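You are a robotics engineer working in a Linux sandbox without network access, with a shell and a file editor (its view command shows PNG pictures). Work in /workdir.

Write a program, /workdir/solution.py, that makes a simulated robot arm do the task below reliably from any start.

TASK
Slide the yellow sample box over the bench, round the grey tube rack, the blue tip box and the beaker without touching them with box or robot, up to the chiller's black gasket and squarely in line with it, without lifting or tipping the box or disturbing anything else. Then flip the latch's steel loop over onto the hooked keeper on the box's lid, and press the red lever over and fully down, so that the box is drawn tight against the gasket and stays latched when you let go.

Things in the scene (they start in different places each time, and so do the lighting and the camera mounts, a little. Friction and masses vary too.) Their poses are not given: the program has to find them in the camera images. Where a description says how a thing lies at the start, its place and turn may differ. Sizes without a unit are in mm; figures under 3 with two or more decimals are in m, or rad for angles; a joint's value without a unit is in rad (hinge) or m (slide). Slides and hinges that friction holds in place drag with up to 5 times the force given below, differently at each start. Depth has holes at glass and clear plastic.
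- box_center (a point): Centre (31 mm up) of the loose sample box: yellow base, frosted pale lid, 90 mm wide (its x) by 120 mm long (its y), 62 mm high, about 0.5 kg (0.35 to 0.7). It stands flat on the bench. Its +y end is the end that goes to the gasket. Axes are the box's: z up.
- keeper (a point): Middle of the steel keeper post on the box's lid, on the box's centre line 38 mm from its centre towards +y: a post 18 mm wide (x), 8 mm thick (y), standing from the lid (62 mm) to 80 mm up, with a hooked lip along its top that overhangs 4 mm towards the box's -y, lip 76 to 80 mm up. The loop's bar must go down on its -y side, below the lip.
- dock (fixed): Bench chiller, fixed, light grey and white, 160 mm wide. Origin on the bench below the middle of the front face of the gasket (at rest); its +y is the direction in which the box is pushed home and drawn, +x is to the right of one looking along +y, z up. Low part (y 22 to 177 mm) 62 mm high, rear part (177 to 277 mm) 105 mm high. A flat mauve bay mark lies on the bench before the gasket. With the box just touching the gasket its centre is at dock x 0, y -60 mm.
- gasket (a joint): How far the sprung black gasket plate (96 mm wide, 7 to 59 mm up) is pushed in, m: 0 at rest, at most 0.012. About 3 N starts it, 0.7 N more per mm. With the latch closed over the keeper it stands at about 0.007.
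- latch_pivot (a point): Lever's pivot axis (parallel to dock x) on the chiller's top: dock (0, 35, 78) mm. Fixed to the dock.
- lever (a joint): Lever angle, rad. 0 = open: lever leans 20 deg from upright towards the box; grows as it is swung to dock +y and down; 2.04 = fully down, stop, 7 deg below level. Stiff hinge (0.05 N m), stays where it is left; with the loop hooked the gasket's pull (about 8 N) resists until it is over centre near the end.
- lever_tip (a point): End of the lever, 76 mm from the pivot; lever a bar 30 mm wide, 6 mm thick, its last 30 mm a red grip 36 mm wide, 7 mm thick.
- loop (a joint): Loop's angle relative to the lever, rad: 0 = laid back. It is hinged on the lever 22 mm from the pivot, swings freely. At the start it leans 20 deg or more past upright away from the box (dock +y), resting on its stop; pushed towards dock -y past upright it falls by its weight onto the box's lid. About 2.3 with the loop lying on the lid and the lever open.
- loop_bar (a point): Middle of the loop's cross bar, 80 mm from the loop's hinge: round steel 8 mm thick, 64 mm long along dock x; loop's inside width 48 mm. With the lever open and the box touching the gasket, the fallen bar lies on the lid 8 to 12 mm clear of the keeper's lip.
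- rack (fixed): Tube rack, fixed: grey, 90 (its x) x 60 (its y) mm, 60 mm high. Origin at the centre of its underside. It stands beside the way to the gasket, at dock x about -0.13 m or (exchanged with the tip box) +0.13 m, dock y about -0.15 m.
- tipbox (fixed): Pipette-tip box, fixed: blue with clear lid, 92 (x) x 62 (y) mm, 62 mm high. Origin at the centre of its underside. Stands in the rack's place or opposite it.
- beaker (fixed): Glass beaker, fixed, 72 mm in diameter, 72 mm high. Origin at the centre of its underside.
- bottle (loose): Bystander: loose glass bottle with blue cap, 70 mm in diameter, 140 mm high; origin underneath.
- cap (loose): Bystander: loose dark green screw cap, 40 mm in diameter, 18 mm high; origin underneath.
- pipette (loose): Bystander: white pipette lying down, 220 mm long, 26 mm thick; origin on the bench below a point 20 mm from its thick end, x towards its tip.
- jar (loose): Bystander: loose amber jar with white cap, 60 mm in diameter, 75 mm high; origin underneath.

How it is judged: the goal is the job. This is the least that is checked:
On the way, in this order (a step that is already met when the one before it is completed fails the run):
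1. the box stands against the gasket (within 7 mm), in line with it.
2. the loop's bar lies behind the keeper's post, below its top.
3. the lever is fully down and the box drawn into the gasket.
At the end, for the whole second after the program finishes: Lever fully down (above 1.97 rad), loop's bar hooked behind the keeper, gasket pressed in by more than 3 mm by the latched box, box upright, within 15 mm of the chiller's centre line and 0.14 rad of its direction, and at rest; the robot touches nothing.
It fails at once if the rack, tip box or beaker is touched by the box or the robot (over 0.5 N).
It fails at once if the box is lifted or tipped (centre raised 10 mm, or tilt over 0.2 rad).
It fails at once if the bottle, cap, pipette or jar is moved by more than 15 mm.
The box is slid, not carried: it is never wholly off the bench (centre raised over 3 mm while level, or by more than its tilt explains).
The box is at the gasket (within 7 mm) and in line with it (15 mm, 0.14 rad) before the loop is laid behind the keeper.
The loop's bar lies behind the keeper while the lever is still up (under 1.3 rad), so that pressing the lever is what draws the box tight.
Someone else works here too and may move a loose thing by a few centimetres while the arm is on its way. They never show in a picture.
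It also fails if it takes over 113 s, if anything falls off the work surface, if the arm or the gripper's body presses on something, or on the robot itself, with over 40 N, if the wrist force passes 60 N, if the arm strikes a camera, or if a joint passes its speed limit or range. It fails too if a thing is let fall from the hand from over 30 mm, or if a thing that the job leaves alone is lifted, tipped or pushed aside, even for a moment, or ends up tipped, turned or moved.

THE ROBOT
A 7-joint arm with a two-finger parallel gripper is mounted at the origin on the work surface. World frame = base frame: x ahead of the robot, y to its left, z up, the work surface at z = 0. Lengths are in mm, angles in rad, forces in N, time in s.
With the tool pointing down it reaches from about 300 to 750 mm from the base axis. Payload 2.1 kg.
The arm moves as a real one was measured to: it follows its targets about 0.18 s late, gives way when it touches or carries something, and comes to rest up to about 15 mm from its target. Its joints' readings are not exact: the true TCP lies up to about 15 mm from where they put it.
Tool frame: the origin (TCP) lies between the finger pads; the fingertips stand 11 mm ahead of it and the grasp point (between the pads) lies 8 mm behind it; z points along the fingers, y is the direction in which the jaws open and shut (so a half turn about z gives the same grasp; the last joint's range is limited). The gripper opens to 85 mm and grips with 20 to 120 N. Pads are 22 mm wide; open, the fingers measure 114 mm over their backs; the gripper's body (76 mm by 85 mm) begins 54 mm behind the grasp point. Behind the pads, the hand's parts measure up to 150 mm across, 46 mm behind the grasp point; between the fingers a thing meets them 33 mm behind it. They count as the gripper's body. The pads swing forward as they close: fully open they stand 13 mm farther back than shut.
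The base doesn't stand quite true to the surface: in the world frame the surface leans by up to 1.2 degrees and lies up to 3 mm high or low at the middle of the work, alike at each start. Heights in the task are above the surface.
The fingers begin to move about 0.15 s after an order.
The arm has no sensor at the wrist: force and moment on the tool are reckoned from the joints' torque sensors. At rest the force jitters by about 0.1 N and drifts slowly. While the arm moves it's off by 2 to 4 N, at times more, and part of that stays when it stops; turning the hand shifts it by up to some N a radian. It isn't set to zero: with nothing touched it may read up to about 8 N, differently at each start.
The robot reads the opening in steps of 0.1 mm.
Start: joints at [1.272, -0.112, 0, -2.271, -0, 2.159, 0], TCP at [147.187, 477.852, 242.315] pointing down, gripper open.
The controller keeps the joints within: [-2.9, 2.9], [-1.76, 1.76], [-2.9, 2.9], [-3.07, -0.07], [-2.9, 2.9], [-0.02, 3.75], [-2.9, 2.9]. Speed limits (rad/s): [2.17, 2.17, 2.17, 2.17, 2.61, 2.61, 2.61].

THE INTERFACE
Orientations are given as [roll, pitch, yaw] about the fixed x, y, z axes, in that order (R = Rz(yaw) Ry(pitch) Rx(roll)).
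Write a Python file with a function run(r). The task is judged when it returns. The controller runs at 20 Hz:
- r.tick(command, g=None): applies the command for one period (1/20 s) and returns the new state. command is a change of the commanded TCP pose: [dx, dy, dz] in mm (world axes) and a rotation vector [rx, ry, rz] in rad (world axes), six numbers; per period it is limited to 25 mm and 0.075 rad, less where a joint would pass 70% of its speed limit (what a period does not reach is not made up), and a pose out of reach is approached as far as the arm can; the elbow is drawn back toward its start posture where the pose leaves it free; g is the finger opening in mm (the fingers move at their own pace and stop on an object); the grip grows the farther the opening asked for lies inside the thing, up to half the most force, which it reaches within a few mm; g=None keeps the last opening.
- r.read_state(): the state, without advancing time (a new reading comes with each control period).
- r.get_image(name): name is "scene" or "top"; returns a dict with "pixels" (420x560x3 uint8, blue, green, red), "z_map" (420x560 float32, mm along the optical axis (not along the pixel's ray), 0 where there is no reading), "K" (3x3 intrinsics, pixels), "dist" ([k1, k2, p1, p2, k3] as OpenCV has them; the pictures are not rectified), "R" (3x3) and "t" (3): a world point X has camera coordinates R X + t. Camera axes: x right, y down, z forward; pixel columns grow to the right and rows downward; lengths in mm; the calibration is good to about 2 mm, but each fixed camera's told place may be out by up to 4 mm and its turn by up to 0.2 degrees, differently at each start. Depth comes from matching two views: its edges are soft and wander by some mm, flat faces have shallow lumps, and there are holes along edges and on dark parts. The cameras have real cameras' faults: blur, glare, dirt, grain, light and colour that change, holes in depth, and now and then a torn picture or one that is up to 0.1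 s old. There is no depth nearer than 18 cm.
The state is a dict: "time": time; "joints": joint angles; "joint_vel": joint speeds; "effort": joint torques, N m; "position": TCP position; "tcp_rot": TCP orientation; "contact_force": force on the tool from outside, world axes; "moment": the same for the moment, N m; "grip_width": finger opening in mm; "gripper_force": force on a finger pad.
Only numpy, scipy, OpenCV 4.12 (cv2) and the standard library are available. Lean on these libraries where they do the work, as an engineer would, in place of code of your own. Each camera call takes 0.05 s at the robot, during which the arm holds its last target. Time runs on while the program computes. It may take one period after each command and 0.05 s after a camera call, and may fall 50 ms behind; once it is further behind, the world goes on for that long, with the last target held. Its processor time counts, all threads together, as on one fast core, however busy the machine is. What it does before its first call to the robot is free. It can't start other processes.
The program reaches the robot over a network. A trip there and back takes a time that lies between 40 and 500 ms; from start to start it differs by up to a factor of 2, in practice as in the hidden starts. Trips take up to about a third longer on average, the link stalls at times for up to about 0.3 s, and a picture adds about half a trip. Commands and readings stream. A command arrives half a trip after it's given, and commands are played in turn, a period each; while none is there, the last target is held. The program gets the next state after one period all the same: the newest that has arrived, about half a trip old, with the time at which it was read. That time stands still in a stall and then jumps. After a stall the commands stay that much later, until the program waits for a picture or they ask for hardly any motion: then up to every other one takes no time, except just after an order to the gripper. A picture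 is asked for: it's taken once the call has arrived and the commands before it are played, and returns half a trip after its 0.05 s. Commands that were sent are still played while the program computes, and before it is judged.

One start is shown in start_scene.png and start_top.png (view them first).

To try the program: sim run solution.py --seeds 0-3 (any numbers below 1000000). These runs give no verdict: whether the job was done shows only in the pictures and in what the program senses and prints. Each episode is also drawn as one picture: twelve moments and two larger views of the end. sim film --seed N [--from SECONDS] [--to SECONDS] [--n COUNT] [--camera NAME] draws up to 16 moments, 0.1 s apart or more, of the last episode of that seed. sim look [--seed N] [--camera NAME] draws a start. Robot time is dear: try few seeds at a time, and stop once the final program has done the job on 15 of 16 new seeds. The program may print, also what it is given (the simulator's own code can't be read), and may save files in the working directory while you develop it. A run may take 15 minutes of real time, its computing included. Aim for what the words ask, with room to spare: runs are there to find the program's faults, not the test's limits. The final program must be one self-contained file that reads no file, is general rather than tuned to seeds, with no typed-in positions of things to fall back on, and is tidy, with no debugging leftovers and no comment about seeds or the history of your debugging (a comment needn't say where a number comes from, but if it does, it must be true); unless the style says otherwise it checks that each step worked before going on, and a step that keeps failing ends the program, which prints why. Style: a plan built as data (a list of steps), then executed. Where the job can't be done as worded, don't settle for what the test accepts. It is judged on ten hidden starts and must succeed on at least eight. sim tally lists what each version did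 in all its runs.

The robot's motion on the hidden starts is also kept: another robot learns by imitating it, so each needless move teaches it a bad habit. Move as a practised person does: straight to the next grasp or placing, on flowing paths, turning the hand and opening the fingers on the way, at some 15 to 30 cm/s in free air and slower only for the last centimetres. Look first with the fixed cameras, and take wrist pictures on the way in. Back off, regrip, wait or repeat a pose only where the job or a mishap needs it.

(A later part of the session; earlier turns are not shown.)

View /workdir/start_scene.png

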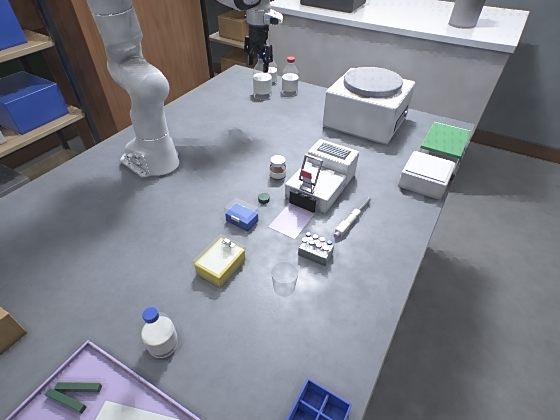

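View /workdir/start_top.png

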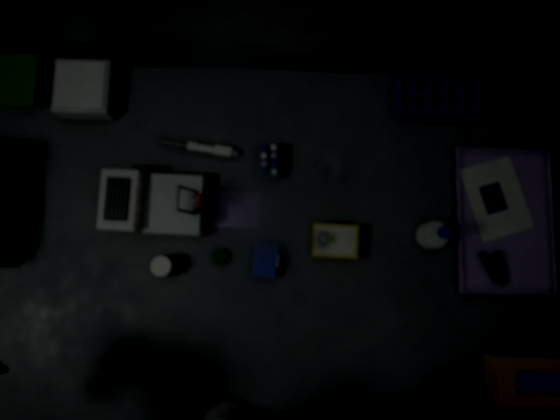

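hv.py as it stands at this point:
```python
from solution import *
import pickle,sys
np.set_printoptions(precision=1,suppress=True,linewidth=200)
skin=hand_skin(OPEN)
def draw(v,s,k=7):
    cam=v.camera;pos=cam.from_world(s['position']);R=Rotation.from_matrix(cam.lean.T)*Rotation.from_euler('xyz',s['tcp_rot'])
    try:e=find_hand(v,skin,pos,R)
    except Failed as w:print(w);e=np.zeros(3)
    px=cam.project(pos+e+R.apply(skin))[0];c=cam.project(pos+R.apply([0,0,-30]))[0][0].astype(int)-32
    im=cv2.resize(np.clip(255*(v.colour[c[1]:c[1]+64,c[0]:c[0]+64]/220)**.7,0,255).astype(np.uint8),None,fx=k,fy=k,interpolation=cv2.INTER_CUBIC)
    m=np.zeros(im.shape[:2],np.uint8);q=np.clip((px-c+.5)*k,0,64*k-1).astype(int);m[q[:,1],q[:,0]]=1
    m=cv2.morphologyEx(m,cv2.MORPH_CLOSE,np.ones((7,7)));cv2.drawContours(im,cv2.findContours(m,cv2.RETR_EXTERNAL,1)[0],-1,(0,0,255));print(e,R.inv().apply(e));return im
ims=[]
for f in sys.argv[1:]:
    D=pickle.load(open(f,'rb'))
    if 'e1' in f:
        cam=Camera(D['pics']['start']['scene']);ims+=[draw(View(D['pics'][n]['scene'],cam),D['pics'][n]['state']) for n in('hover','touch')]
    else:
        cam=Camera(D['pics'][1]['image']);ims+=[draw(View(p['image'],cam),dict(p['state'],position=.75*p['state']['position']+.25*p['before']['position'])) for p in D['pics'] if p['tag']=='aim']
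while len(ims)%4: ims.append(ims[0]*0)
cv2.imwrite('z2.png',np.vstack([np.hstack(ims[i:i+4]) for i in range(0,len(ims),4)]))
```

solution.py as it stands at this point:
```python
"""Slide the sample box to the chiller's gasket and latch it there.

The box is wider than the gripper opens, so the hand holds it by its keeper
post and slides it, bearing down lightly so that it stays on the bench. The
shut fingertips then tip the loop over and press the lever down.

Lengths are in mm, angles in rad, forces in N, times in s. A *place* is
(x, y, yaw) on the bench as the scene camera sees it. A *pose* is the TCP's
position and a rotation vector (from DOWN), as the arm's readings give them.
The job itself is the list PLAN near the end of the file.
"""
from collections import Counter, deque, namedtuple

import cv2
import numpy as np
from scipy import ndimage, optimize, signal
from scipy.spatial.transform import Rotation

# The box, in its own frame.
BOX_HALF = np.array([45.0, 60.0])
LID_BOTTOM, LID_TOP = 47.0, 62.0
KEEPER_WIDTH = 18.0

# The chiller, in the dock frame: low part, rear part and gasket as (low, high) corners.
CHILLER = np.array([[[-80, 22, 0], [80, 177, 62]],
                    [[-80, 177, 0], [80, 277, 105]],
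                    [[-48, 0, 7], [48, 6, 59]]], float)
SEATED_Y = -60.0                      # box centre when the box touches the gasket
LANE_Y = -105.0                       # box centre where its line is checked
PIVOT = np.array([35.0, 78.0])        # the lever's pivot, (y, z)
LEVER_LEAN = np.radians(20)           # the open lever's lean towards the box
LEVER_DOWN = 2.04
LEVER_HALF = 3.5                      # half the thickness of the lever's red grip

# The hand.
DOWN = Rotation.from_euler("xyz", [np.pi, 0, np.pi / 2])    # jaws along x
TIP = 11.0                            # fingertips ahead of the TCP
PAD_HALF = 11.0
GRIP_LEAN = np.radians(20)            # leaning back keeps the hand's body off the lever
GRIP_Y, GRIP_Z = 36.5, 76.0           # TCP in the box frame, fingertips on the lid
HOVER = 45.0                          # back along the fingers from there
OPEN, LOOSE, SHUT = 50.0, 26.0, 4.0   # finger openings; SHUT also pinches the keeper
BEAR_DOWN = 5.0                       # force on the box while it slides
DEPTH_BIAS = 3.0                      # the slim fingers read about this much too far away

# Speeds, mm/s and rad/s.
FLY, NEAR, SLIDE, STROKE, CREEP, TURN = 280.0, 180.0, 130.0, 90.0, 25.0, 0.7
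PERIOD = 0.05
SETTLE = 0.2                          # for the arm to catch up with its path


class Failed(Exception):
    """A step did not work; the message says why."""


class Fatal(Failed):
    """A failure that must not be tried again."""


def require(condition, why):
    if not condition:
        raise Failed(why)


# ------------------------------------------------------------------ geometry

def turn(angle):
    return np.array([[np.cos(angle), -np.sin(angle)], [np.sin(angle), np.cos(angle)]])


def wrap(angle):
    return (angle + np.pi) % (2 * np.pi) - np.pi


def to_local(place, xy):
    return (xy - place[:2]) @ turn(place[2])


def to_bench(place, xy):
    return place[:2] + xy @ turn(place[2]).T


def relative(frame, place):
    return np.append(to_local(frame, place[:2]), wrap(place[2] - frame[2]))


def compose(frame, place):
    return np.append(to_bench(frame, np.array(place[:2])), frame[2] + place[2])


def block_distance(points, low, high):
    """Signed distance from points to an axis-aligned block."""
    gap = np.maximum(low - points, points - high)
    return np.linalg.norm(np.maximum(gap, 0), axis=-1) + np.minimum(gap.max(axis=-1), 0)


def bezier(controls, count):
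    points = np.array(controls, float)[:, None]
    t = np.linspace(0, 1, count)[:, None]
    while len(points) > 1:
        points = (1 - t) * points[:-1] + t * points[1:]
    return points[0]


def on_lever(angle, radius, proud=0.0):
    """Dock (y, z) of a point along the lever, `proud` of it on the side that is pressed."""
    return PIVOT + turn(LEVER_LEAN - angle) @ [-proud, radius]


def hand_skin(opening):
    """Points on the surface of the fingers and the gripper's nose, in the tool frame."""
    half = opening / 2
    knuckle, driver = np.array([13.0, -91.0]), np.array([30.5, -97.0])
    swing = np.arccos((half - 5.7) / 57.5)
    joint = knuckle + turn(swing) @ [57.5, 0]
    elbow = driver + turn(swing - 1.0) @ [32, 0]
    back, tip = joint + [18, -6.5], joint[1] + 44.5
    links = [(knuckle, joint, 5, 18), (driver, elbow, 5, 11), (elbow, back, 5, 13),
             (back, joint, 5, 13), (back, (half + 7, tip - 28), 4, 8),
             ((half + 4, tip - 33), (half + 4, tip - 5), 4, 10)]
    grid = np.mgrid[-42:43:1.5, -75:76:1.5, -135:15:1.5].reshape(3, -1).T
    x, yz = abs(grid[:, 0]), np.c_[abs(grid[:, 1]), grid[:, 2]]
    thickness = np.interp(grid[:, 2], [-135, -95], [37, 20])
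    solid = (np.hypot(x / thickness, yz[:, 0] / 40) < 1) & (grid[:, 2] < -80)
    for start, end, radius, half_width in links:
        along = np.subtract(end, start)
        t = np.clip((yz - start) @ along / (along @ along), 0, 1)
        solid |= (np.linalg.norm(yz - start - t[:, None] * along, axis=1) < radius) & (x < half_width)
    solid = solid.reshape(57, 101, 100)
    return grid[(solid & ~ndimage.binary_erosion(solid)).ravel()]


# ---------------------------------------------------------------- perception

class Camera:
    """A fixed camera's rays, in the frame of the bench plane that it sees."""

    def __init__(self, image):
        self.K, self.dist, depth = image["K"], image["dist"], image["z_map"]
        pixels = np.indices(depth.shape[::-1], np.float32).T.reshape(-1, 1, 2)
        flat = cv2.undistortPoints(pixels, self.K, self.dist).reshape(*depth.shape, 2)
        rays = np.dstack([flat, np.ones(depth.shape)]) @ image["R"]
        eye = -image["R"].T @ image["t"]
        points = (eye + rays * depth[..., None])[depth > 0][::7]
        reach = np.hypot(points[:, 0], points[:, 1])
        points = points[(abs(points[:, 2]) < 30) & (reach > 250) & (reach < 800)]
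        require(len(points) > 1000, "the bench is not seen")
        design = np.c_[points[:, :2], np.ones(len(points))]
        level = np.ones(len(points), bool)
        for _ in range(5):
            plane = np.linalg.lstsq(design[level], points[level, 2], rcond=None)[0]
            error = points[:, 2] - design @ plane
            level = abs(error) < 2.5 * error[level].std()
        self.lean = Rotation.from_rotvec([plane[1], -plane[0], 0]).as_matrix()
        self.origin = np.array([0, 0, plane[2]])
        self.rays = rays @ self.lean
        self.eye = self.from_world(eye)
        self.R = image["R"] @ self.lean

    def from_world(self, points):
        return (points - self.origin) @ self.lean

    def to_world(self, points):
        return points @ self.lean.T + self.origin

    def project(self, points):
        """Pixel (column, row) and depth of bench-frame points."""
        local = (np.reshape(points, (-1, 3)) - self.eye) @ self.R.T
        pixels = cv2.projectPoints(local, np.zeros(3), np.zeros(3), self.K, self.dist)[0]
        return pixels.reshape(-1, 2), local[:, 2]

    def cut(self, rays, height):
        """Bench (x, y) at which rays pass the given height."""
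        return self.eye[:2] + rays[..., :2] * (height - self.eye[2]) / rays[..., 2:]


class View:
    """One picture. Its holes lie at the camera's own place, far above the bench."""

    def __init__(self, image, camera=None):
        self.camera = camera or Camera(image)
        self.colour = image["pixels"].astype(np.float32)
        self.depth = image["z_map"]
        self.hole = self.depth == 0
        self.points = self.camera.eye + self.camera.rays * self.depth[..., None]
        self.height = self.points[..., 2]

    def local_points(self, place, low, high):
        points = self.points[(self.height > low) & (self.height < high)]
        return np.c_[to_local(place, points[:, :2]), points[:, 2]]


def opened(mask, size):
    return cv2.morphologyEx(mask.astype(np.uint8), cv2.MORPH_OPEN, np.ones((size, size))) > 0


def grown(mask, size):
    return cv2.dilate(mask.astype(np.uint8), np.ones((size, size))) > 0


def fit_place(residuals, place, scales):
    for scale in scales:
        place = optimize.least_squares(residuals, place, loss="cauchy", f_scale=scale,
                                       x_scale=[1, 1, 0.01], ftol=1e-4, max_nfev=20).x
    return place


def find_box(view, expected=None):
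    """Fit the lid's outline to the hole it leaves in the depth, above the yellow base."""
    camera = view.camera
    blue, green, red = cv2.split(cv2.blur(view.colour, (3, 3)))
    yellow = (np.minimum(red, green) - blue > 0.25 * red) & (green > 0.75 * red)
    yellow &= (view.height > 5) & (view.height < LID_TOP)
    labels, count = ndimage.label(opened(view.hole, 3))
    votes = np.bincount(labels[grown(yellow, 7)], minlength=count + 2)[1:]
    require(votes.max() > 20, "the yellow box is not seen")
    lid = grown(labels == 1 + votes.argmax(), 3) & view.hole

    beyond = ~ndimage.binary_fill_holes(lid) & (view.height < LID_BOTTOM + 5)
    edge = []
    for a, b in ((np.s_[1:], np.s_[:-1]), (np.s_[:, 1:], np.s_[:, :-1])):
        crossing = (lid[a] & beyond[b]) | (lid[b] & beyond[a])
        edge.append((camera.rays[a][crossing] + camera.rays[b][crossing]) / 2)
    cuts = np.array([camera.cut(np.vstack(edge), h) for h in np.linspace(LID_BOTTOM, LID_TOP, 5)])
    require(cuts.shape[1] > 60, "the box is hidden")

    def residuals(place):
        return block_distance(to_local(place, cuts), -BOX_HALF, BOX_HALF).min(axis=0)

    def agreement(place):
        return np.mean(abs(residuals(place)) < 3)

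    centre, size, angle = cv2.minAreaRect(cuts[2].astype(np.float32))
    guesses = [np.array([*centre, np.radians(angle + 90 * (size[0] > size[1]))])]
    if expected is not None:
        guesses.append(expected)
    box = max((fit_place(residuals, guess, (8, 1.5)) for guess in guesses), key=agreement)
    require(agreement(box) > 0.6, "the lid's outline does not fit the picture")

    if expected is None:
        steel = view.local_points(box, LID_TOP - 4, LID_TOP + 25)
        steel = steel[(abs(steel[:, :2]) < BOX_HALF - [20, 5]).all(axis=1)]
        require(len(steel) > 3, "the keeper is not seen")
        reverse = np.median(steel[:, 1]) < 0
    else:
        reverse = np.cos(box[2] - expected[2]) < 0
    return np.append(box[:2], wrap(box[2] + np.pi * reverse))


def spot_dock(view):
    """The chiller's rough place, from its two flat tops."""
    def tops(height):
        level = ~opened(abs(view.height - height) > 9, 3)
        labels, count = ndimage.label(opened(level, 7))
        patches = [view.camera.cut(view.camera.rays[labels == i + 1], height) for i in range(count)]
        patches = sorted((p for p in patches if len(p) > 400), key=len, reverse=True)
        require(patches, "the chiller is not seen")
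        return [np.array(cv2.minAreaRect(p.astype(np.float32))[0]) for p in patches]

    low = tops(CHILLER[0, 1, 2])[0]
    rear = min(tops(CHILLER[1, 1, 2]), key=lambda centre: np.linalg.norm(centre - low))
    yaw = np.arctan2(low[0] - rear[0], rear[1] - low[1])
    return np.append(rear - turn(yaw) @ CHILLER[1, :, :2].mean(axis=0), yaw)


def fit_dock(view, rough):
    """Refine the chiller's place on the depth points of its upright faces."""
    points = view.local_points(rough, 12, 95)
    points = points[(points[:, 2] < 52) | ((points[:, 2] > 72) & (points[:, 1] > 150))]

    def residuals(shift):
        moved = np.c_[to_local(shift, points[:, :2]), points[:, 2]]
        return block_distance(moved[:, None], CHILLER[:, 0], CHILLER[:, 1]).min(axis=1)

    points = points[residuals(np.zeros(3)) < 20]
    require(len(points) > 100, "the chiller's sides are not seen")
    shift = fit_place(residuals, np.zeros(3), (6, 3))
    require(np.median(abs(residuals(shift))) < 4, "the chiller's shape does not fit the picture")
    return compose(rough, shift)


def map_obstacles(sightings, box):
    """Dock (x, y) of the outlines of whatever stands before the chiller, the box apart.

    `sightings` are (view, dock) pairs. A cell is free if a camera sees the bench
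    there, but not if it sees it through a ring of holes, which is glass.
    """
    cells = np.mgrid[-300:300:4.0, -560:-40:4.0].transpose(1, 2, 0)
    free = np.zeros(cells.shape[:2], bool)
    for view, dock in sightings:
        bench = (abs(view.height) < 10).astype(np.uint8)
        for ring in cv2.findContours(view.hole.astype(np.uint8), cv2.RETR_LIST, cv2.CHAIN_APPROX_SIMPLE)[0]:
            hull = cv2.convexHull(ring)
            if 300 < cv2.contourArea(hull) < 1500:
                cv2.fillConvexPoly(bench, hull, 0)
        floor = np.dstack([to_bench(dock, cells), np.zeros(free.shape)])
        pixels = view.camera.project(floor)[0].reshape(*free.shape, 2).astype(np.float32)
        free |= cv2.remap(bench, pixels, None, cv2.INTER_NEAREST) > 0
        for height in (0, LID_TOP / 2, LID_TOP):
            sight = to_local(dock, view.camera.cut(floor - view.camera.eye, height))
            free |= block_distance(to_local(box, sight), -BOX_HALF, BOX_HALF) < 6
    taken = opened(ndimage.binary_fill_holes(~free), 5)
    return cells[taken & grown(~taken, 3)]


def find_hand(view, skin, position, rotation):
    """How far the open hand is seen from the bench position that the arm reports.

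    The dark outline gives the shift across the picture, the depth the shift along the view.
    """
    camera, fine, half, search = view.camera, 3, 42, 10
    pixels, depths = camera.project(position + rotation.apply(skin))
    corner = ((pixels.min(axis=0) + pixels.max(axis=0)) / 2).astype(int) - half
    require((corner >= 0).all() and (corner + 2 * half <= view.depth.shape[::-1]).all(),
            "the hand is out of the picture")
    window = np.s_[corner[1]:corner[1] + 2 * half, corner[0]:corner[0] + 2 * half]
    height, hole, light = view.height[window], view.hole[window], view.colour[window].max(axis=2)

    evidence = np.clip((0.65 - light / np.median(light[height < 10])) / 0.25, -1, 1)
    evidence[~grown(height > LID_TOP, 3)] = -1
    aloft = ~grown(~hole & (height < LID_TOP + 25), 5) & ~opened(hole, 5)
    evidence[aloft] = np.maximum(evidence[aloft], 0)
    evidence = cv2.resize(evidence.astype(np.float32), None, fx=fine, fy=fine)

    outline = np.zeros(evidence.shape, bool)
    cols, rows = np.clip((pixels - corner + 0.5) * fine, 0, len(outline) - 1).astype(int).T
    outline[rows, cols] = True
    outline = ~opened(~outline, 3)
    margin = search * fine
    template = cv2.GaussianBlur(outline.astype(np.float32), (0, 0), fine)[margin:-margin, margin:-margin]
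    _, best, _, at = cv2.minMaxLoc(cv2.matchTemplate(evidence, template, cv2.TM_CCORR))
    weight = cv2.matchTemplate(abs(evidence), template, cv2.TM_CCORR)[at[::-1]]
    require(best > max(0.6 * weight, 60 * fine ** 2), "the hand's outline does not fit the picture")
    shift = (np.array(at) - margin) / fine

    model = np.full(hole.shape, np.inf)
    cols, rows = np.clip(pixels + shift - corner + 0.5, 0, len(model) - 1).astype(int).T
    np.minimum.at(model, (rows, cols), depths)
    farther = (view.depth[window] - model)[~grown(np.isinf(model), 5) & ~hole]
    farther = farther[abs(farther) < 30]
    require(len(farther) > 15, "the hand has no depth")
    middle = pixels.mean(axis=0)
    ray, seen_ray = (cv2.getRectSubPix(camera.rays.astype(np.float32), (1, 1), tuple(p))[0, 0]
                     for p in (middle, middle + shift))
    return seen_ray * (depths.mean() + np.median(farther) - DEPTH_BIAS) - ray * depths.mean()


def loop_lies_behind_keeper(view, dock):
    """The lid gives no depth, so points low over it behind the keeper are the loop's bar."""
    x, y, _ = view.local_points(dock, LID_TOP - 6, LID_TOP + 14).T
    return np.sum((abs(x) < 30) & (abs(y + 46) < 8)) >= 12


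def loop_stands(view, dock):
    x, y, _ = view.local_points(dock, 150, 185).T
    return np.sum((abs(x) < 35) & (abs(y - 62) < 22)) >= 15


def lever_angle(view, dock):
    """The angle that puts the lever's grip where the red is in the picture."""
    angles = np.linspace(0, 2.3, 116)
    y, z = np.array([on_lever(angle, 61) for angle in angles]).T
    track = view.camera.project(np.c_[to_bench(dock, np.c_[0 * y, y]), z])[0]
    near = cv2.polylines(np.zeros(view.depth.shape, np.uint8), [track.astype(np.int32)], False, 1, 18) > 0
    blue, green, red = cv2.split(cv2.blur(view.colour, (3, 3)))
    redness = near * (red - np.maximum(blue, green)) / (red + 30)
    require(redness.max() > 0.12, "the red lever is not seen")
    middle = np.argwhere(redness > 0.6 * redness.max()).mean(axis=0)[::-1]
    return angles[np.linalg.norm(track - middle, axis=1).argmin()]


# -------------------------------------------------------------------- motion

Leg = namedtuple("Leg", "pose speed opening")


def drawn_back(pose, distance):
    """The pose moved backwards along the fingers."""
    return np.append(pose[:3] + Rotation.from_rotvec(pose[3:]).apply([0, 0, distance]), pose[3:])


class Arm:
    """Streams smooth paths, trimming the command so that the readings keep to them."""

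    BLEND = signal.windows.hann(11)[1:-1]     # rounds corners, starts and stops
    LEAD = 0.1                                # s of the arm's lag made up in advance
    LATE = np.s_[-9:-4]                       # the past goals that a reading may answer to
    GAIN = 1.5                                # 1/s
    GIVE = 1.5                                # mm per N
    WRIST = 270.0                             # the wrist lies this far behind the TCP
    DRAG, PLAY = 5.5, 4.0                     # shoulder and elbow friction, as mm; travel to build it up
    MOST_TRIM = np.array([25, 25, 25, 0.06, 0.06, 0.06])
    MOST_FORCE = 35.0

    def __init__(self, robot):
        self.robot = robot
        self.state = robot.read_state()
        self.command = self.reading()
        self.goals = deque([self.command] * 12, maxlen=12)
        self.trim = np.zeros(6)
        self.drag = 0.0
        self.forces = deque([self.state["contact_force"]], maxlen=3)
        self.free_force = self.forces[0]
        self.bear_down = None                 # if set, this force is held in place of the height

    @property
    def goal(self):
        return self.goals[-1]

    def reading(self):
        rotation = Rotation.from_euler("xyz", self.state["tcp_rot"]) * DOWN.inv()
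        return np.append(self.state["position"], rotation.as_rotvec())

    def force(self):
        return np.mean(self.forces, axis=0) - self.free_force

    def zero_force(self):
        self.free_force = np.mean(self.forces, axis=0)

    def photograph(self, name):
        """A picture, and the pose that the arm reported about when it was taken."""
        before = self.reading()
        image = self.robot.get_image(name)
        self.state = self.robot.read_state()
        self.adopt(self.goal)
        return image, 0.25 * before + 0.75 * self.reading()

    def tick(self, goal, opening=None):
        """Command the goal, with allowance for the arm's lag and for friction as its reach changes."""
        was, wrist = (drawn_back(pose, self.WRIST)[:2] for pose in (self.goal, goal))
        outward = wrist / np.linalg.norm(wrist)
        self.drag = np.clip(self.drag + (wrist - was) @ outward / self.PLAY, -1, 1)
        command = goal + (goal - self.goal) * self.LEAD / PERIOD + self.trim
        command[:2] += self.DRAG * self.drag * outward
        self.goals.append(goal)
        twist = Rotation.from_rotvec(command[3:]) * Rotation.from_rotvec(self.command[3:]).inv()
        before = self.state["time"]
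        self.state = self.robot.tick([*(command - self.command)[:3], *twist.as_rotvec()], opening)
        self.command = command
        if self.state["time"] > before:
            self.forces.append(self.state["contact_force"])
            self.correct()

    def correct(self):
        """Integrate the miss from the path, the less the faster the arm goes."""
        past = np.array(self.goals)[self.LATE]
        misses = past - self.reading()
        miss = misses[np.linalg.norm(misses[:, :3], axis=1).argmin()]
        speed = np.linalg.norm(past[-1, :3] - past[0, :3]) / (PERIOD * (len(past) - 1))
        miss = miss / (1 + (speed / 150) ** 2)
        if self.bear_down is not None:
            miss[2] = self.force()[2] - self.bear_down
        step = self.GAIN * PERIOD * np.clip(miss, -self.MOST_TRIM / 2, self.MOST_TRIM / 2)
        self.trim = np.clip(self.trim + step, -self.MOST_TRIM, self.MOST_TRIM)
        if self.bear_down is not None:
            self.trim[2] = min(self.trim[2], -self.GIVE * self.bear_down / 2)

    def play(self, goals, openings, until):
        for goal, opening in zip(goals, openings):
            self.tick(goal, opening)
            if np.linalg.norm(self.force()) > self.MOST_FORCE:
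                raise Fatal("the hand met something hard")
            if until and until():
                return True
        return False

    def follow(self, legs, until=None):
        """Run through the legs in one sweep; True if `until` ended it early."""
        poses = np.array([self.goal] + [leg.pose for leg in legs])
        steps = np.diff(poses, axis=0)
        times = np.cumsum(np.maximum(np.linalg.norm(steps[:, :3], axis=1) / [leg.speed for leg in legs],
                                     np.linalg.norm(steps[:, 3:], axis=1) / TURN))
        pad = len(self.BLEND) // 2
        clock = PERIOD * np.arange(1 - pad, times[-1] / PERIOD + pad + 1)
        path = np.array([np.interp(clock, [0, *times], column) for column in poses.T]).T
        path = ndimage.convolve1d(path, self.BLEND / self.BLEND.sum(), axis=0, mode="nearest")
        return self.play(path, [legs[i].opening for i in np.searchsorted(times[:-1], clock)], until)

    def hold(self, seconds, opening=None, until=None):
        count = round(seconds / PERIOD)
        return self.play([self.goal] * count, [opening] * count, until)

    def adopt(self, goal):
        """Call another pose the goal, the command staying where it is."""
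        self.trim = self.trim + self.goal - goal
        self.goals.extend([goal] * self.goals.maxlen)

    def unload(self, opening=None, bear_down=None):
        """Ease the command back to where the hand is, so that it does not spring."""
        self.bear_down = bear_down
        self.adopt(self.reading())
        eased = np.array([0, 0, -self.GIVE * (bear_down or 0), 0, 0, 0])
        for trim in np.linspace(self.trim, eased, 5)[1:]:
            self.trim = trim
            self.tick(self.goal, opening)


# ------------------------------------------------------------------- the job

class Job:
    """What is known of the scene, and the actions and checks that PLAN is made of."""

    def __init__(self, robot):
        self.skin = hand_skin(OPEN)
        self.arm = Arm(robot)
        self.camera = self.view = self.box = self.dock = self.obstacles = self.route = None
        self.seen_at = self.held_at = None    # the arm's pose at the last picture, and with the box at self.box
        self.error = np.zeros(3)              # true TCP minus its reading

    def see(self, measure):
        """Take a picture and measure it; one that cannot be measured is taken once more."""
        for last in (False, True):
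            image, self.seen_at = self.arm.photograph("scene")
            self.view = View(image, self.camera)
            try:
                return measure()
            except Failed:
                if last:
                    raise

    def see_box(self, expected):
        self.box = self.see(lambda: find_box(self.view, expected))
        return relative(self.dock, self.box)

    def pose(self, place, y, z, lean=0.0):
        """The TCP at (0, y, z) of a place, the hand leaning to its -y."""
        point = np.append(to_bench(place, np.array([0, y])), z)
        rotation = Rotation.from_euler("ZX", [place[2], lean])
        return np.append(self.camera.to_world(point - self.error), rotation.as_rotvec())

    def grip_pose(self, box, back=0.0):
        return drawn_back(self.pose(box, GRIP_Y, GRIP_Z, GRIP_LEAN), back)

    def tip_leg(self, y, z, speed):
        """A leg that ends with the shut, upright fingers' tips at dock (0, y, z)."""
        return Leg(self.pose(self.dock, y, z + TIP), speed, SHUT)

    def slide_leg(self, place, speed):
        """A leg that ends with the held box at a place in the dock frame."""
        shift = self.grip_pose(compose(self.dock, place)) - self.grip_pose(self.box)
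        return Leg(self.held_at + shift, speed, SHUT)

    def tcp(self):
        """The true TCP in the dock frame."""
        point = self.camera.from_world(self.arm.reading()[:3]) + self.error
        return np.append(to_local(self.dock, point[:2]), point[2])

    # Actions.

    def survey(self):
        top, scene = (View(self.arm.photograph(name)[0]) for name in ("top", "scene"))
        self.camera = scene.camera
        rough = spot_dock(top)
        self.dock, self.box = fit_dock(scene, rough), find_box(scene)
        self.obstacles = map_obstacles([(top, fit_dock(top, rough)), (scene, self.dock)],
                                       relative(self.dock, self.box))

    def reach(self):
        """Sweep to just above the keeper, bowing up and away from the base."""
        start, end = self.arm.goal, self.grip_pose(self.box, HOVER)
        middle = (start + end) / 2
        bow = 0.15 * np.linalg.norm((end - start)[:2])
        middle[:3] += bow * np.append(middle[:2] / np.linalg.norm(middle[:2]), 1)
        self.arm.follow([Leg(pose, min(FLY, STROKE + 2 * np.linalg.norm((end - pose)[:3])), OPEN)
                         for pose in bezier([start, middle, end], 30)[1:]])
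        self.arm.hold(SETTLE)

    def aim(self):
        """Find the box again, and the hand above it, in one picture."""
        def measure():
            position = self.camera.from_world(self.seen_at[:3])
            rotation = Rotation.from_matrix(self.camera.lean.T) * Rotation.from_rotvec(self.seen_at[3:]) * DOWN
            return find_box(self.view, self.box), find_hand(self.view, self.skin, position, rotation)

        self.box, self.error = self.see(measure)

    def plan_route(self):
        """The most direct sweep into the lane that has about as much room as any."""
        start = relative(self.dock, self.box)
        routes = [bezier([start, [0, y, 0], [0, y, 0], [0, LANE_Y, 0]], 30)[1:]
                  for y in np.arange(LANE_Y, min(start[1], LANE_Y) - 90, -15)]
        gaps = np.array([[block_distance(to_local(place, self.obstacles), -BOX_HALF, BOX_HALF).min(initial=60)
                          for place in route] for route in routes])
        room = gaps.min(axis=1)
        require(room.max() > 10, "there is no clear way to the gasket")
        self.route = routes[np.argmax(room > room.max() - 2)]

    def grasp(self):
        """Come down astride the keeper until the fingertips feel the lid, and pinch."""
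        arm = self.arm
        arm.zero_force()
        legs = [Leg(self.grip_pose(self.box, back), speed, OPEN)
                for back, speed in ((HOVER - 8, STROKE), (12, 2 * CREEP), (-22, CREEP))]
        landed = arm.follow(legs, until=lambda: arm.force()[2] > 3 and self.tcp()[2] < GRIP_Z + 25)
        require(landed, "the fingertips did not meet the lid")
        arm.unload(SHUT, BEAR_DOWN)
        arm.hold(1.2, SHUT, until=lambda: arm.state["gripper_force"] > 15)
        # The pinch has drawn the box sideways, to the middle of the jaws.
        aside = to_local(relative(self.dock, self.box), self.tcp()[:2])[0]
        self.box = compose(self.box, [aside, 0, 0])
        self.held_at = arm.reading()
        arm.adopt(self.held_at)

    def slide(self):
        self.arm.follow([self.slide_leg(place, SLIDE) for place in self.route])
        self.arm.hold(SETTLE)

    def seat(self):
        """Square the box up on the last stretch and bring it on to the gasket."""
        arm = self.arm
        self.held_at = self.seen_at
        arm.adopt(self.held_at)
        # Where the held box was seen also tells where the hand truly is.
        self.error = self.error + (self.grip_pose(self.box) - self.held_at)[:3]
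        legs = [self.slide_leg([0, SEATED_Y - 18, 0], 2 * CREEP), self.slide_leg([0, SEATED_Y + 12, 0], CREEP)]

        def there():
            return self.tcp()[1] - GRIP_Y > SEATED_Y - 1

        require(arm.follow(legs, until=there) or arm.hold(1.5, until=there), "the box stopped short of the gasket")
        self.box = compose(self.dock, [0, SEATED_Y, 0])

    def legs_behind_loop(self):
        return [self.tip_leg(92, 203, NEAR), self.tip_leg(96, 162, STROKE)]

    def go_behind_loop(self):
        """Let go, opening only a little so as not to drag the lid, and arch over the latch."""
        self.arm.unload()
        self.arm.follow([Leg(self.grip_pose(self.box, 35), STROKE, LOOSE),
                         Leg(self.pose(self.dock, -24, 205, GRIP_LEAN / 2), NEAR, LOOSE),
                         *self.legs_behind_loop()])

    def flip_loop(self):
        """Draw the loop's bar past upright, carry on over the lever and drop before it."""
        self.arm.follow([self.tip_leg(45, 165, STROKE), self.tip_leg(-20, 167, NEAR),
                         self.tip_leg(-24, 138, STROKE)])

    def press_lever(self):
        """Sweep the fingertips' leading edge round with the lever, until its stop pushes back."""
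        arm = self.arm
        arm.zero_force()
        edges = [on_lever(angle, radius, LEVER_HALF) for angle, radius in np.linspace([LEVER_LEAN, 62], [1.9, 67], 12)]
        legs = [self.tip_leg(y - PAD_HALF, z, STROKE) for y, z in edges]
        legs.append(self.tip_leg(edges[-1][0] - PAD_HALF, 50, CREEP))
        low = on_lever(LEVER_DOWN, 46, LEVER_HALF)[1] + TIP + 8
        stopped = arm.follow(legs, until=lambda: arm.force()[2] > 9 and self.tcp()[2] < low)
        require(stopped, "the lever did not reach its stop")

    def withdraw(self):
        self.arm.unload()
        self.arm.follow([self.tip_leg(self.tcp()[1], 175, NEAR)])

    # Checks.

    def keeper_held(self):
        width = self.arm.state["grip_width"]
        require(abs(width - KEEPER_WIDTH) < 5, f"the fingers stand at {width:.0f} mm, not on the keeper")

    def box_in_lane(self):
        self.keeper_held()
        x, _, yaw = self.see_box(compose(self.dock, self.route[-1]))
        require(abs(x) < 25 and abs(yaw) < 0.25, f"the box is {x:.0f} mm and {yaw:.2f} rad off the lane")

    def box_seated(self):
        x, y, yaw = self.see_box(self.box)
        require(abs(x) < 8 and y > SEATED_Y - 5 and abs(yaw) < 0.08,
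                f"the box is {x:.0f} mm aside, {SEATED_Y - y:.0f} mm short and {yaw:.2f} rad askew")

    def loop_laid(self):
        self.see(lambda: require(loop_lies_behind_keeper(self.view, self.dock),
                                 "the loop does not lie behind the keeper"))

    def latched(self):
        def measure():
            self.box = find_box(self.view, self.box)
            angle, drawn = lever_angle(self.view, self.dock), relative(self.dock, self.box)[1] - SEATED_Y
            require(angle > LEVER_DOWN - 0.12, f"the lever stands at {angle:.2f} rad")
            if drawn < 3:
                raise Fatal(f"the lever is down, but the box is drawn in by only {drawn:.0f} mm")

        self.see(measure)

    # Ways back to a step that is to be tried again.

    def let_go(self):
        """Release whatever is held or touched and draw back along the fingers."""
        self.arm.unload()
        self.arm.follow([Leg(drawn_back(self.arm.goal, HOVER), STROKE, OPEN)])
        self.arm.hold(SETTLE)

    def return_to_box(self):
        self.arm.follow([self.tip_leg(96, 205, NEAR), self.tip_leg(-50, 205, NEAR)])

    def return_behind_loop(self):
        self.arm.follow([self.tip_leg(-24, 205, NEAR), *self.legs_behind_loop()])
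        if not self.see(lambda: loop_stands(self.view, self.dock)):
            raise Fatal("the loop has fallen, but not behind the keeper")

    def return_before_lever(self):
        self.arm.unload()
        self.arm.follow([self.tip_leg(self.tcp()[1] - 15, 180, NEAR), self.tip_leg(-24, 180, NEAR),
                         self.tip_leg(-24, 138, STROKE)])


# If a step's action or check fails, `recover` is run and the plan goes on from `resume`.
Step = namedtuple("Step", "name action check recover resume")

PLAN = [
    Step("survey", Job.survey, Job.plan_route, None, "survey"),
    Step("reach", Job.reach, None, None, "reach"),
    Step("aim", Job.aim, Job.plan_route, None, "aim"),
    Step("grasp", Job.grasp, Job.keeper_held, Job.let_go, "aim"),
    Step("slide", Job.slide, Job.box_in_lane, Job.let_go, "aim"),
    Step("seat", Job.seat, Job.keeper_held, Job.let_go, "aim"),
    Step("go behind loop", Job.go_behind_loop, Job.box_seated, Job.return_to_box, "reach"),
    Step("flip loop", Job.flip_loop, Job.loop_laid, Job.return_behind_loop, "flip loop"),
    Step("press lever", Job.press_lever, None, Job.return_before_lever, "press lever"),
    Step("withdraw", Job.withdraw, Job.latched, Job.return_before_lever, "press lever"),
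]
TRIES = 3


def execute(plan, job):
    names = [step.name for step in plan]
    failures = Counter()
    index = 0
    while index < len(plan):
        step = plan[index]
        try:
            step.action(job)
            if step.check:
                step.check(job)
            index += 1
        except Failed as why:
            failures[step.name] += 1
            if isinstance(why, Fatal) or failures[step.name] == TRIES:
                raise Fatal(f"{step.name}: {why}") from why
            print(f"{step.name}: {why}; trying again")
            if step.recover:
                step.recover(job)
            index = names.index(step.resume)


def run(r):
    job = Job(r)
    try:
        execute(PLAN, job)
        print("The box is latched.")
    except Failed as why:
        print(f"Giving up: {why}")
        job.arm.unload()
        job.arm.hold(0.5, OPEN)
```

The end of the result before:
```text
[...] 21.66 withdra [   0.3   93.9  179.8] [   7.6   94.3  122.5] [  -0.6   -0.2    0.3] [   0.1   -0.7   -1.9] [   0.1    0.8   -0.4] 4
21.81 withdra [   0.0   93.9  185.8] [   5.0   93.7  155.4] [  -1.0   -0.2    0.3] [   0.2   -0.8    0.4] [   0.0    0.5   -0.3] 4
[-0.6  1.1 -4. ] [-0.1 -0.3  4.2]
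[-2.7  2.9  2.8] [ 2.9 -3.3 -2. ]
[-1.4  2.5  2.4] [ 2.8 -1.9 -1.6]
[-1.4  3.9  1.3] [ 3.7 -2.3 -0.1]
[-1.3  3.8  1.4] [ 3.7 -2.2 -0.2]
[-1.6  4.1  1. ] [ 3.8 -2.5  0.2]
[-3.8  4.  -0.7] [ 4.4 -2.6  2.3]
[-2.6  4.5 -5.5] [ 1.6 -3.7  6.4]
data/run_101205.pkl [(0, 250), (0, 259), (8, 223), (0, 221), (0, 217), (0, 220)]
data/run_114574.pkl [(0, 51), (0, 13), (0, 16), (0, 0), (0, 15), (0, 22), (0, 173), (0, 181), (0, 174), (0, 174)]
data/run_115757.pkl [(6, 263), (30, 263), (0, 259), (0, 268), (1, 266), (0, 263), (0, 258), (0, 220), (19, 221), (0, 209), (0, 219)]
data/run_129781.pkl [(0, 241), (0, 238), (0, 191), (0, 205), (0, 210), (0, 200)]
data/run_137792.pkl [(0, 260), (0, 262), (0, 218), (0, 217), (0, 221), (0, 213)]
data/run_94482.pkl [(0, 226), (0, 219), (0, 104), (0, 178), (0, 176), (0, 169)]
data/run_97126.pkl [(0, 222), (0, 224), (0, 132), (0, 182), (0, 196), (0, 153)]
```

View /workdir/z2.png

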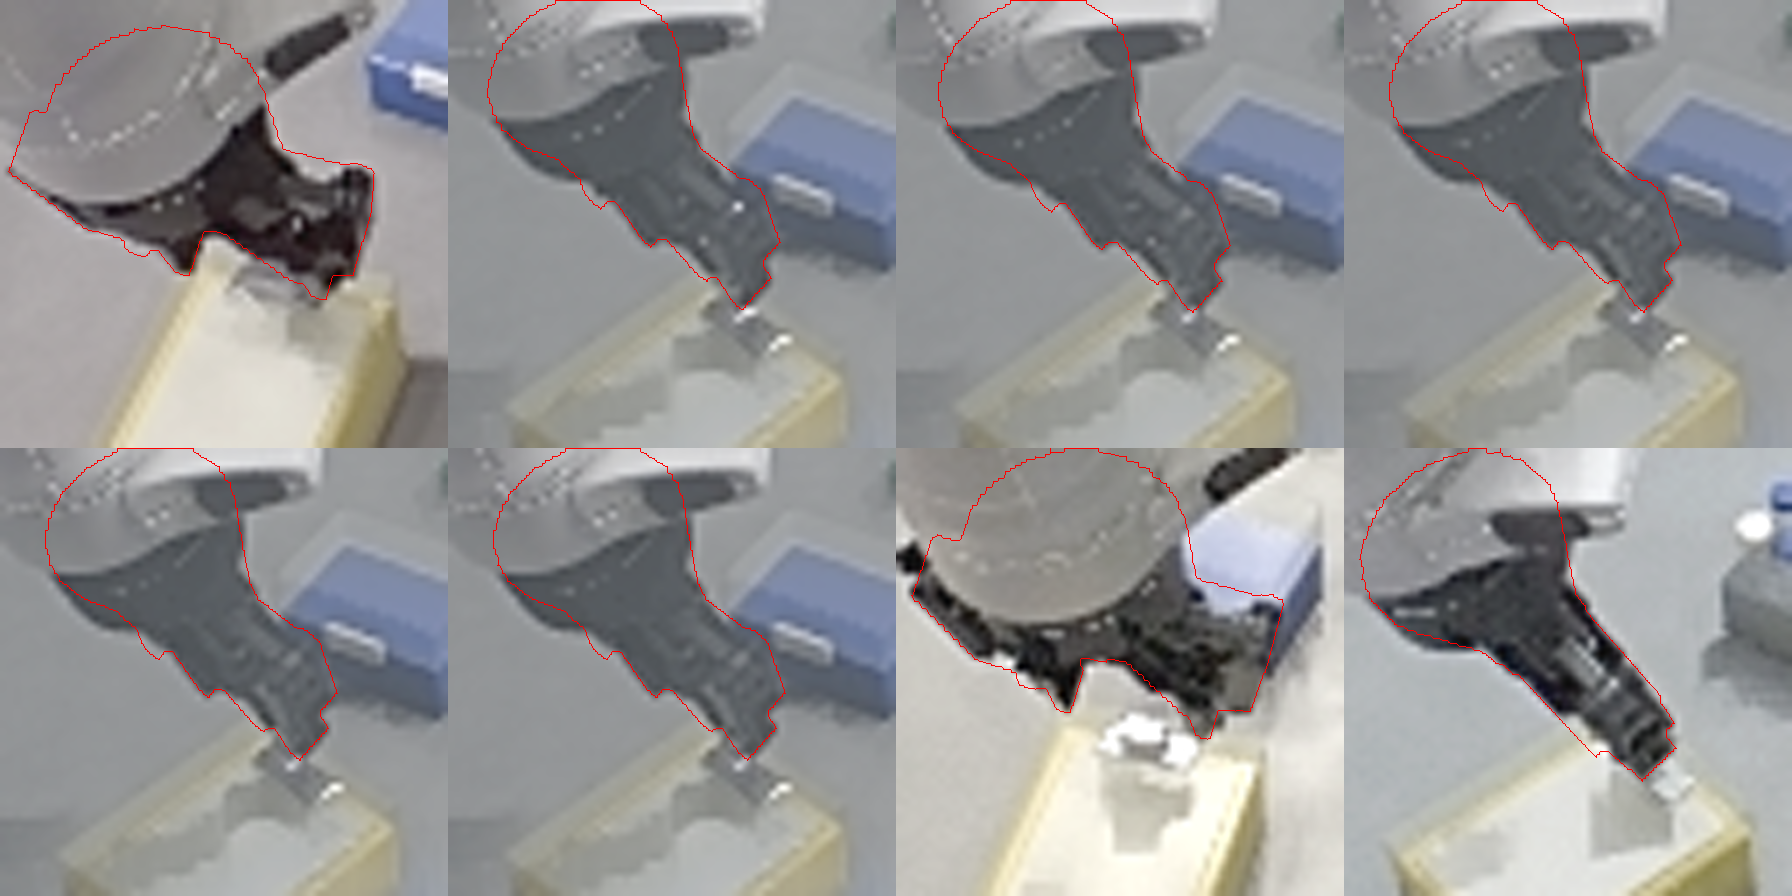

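```bash
cd /workdir; python3 - <<'E'
s=open('solution.py').read()
def rep(a,b):
    global s
    assert s.count(a)==1,(s.count(a),a)
    s=s.replace(a,b)
a=s.index("def find_box");b=s.index("    beyond = ~ndimage")
s=s[:a]+'''def lid_hole(view):
    """The hole that the frosted lid leaves in the depth: the one with most yellow under it."""
    blue, green, red = cv2.split(cv2.blur(view.colour, (3, 3)))
    yellow = (np.minimum(red, green) - blue - abs(red - green)) / (green + 20)
    yellow -= np.median(yellow[abs(view.height) < 5])
    labels, count = ndimage.label(opened(view.hole, 3))
    walls = (view.height > 8) & (view.height < LID_BOTTOM)
    beside = ndimage.maximum_filter(labels, 11)[walls]
    votes = np.bincount(beside, yellow[walls], count + 1)
    votes[(np.bincount(labels.ravel()) < 250) | (np.arange(count + 1) == 0)] = 0
    require(votes.max() > 2, "the yellow box is not seen")
    return grown(labels == votes.argmax(), 3) & view.hole


def find_box(view, expected=None):
    """Fit the lid's outline to its hole. The keeper, or else `expected`, tells the box's front."""
    camera, lid = view.camera, lid_hole(view)
'''+s[b:]
rep("The keeper, or else `expected`, tells the box's front.","`expected`, or else the keeper, tells which end is the front.")
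rep('''    evidence = np.clip((0.65 - light / np.median(light[height < 10])) / 0.25, -1, 1)
    evidence[~grown(height > LID_TOP, 3)] = -1
    aloft = ~grown(~hole & (height < LID_TOP + 25), 5) & ~opened(hole, 5)
''','''    aloft = ~grown(~hole & (height < LID_TOP + 25), 5) & ~opened(hole, 5)
    bench = height < 10
    require(aloft.sum() > 100 and bench.sum() > 100, "the hand is not seen")
    dark, pale = np.percentile(light[aloft], 8), np.median(light[bench])
    evidence = np.clip((0.58 - (light - dark) / max(pale - dark, 10)) / 0.3, -1, 1)
    evidence[~grown(height > LID_TOP, 3)] = -1
''')
rep('''        """A picture, and the pose that the arm reported about when it was taken."""''','''        """A picture, and the reading at about its time. The next path starts from where the hand is."""''')
rep("        self.adopt(self.goal)\n        return image","        self.adopt(self.reading())\n        return image")
rep("GRIP_Y, GRIP_Z = 36.5, 76.0","GRIP_Y, GRIP_Z = 35.5, 76.0")
rep("        self.error = np.zeros(3) ","        self.grip_y = GRIP_Y                  # where along the box the TCP is, or is to be\n        self.error = np.zeros(3) ")
rep("self.pose(box, GRIP_Y, GRIP_Z","self.pose(box, self.grip_y, GRIP_Z")
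rep("        self.box, self.error = self.see(measure)\n","        self.box, self.error = self.see(measure)\n        self.grip_y = GRIP_Y\n")
rep('''        legs = [Leg(self.grip_pose(self.box, back), speed, OPEN)
                for back, speed in ((HOVER - 8, STROKE), (12, 2 * CREEP), (-22, CREEP))]
''','''        astray = np.linalg.norm((self.grip_pose(self.box, HOVER) - arm.goal)[:2])
        line_up = np.interp(astray, [10, 25], [26, HOVER])
        legs = [Leg(self.grip_pose(self.box, back), speed, OPEN)
                for back, speed in ((line_up, 0.7 * STROKE), (12, 2 * CREEP), (-22, CREEP))]
''')
rep("aside = to_local(relative(self.dock, self.box), self.tcp()[:2])[0]","aside, self.grip_y = to_local(relative(self.dock, self.box), self.tcp()[:2])")
rep("        self.held_at = self.seen_at\n        arm.adopt(self.held_at)\n","        self.held_at = self.seen_at\n")
rep("self.tcp()[1] - GRIP_Y > SEATED_Y - 1","self.tcp()[1] - self.grip_y > SEATED_Y - 0.5")
rep('''arch over the latch."""
        self.arm.unload()''','''arch over the latch."""
        self.arm.unload(LOOSE)''')
open('solution.py','w').write(s)
E
cat > chk.py <<'E'
from solution import *
import pickle,glob
np.set_printoptions(precision=2,suppress=True,linewidth=200)
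def votes(view):
    blue, green, red = cv2.split(cv2.blur(view.colour, (3, 3)))
    yellow = (np.minimum(red, green) - blue - abs(red - green)) / (green + 20)
    yellow -= np.median(yellow[abs(view.height) < 5])
    labels, count = ndimage.label(opened(view.hole, 3))
    walls = (view.height > 8) & (view.height < LID_BOTTOM)
    votes = np.bincount(ndimage.maximum_filter(labels, 11)[walls], yellow[walls], count + 1)
    votes[(np.bincount(labels.ravel()) < 250) | (np.arange(count + 1) == 0)] = 0
    find_box(view,np.array([0,0,0.]))
    return '%.0f/%.0f'%tuple(np.sort(votes)[-2:])
print([votes(View(pickle.load(open(f,'rb'))['scene'][0])) for f in sorted(glob.glob('data/cap*'))])
for f in sorted(glob.glob('data/run*')):
    D=pickle.load(open(f,'rb'));cam=Camera(D['pics'][1]['image'])
    n=[]
    for p in D['pics']:
        if p['tag'] in('loop_laid','box_seated'):
            x,y,_=View(p['image'],cam).local_points(D['dock'],56,76).T;n.append(int(np.sum((abs(x)<30)&(abs(y+46)<8))))
    print(f,[votes(View(p['image'],cam)) for p in D['pics'][1:]],n)
E
python3 chk.py;python3 hv.py data/run_129781.pkl data/run_114574.pkl data/run_97126.pkl data/run_101205.pkl data/run_137792.pkl data/e1_513.pkl
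```

View /workdir/z2.png

```text
['0/101', '2/122', '0/128', '0/117', '1/112', '0/83', '0/103', '0/81', '1/111', '2/120', '2/118', '1/67', '0/96', '0/79', '2/112', '2/147', '1/91', '2/102', '0/65', '0/59']
data/run_101205.pkl ['2/122', '3/123', '2/79', '3/81', '1/77', '3/81'] [0, 37]
data/run_114574.pkl ['0/62', '4/63', '3/63', '4/62', '4/63', '3/61', '1/51', '2/54', '0/60', '0/57'] [0, 27]
data/run_115757.pkl ['1/111', '3/111', '3/110', '2/109', '2/115', '3/118', '2/108', '1/85', '1/81', '1/91', '1/88'] [0, 33]
data/run_129781.pkl ['0/86', '1/81', '0/64', '0/70', '0/70', '2/70'] [0, 30]
data/run_137792.pkl ['2/112', '1/111', '3/78', '2/70', '2/74', '2/71'] [0, 37]
data/run_94482.pkl ['0/65', '0/65', '0/47', '2/47', '0/50', '1/51'] [0, 35]
data/run_97126.pkl ['0/59', '0/61', '0/47', '0/46', '0/46', '0/43'] [0, 29]
[-0.6  1.1 -4. ] [-0.1 -0.3  4.2]
[-0.9  4.6 -0.3] [ 3.9 -2.   1.6]
[-0.3  3.8  0.5] [ 3.6 -1.2  0.7]
[-0.2  5.1 -0.4] [ 4.5 -1.4  2. ]
[-0.3  5.2 -0.5] [ 4.5 -1.5  2.1]
[-0.6  5.5 -0.9] [ 4.6 -1.9  2.6]
[-3.8  4.  -0.7] [ 4.4 -2.6  2.3]
[-2.6  4.5 -5.5] [ 1.6 -3.7  6.4]
[ 1.3  4.6 -5.1] [2.4 2.  6.2]
[-0.9  4.8 -4.6] [ 2.1 -2.1  6. ]
[ 0.4  6.7 -4.4] [ 4.1 -1.6  6.8]
```

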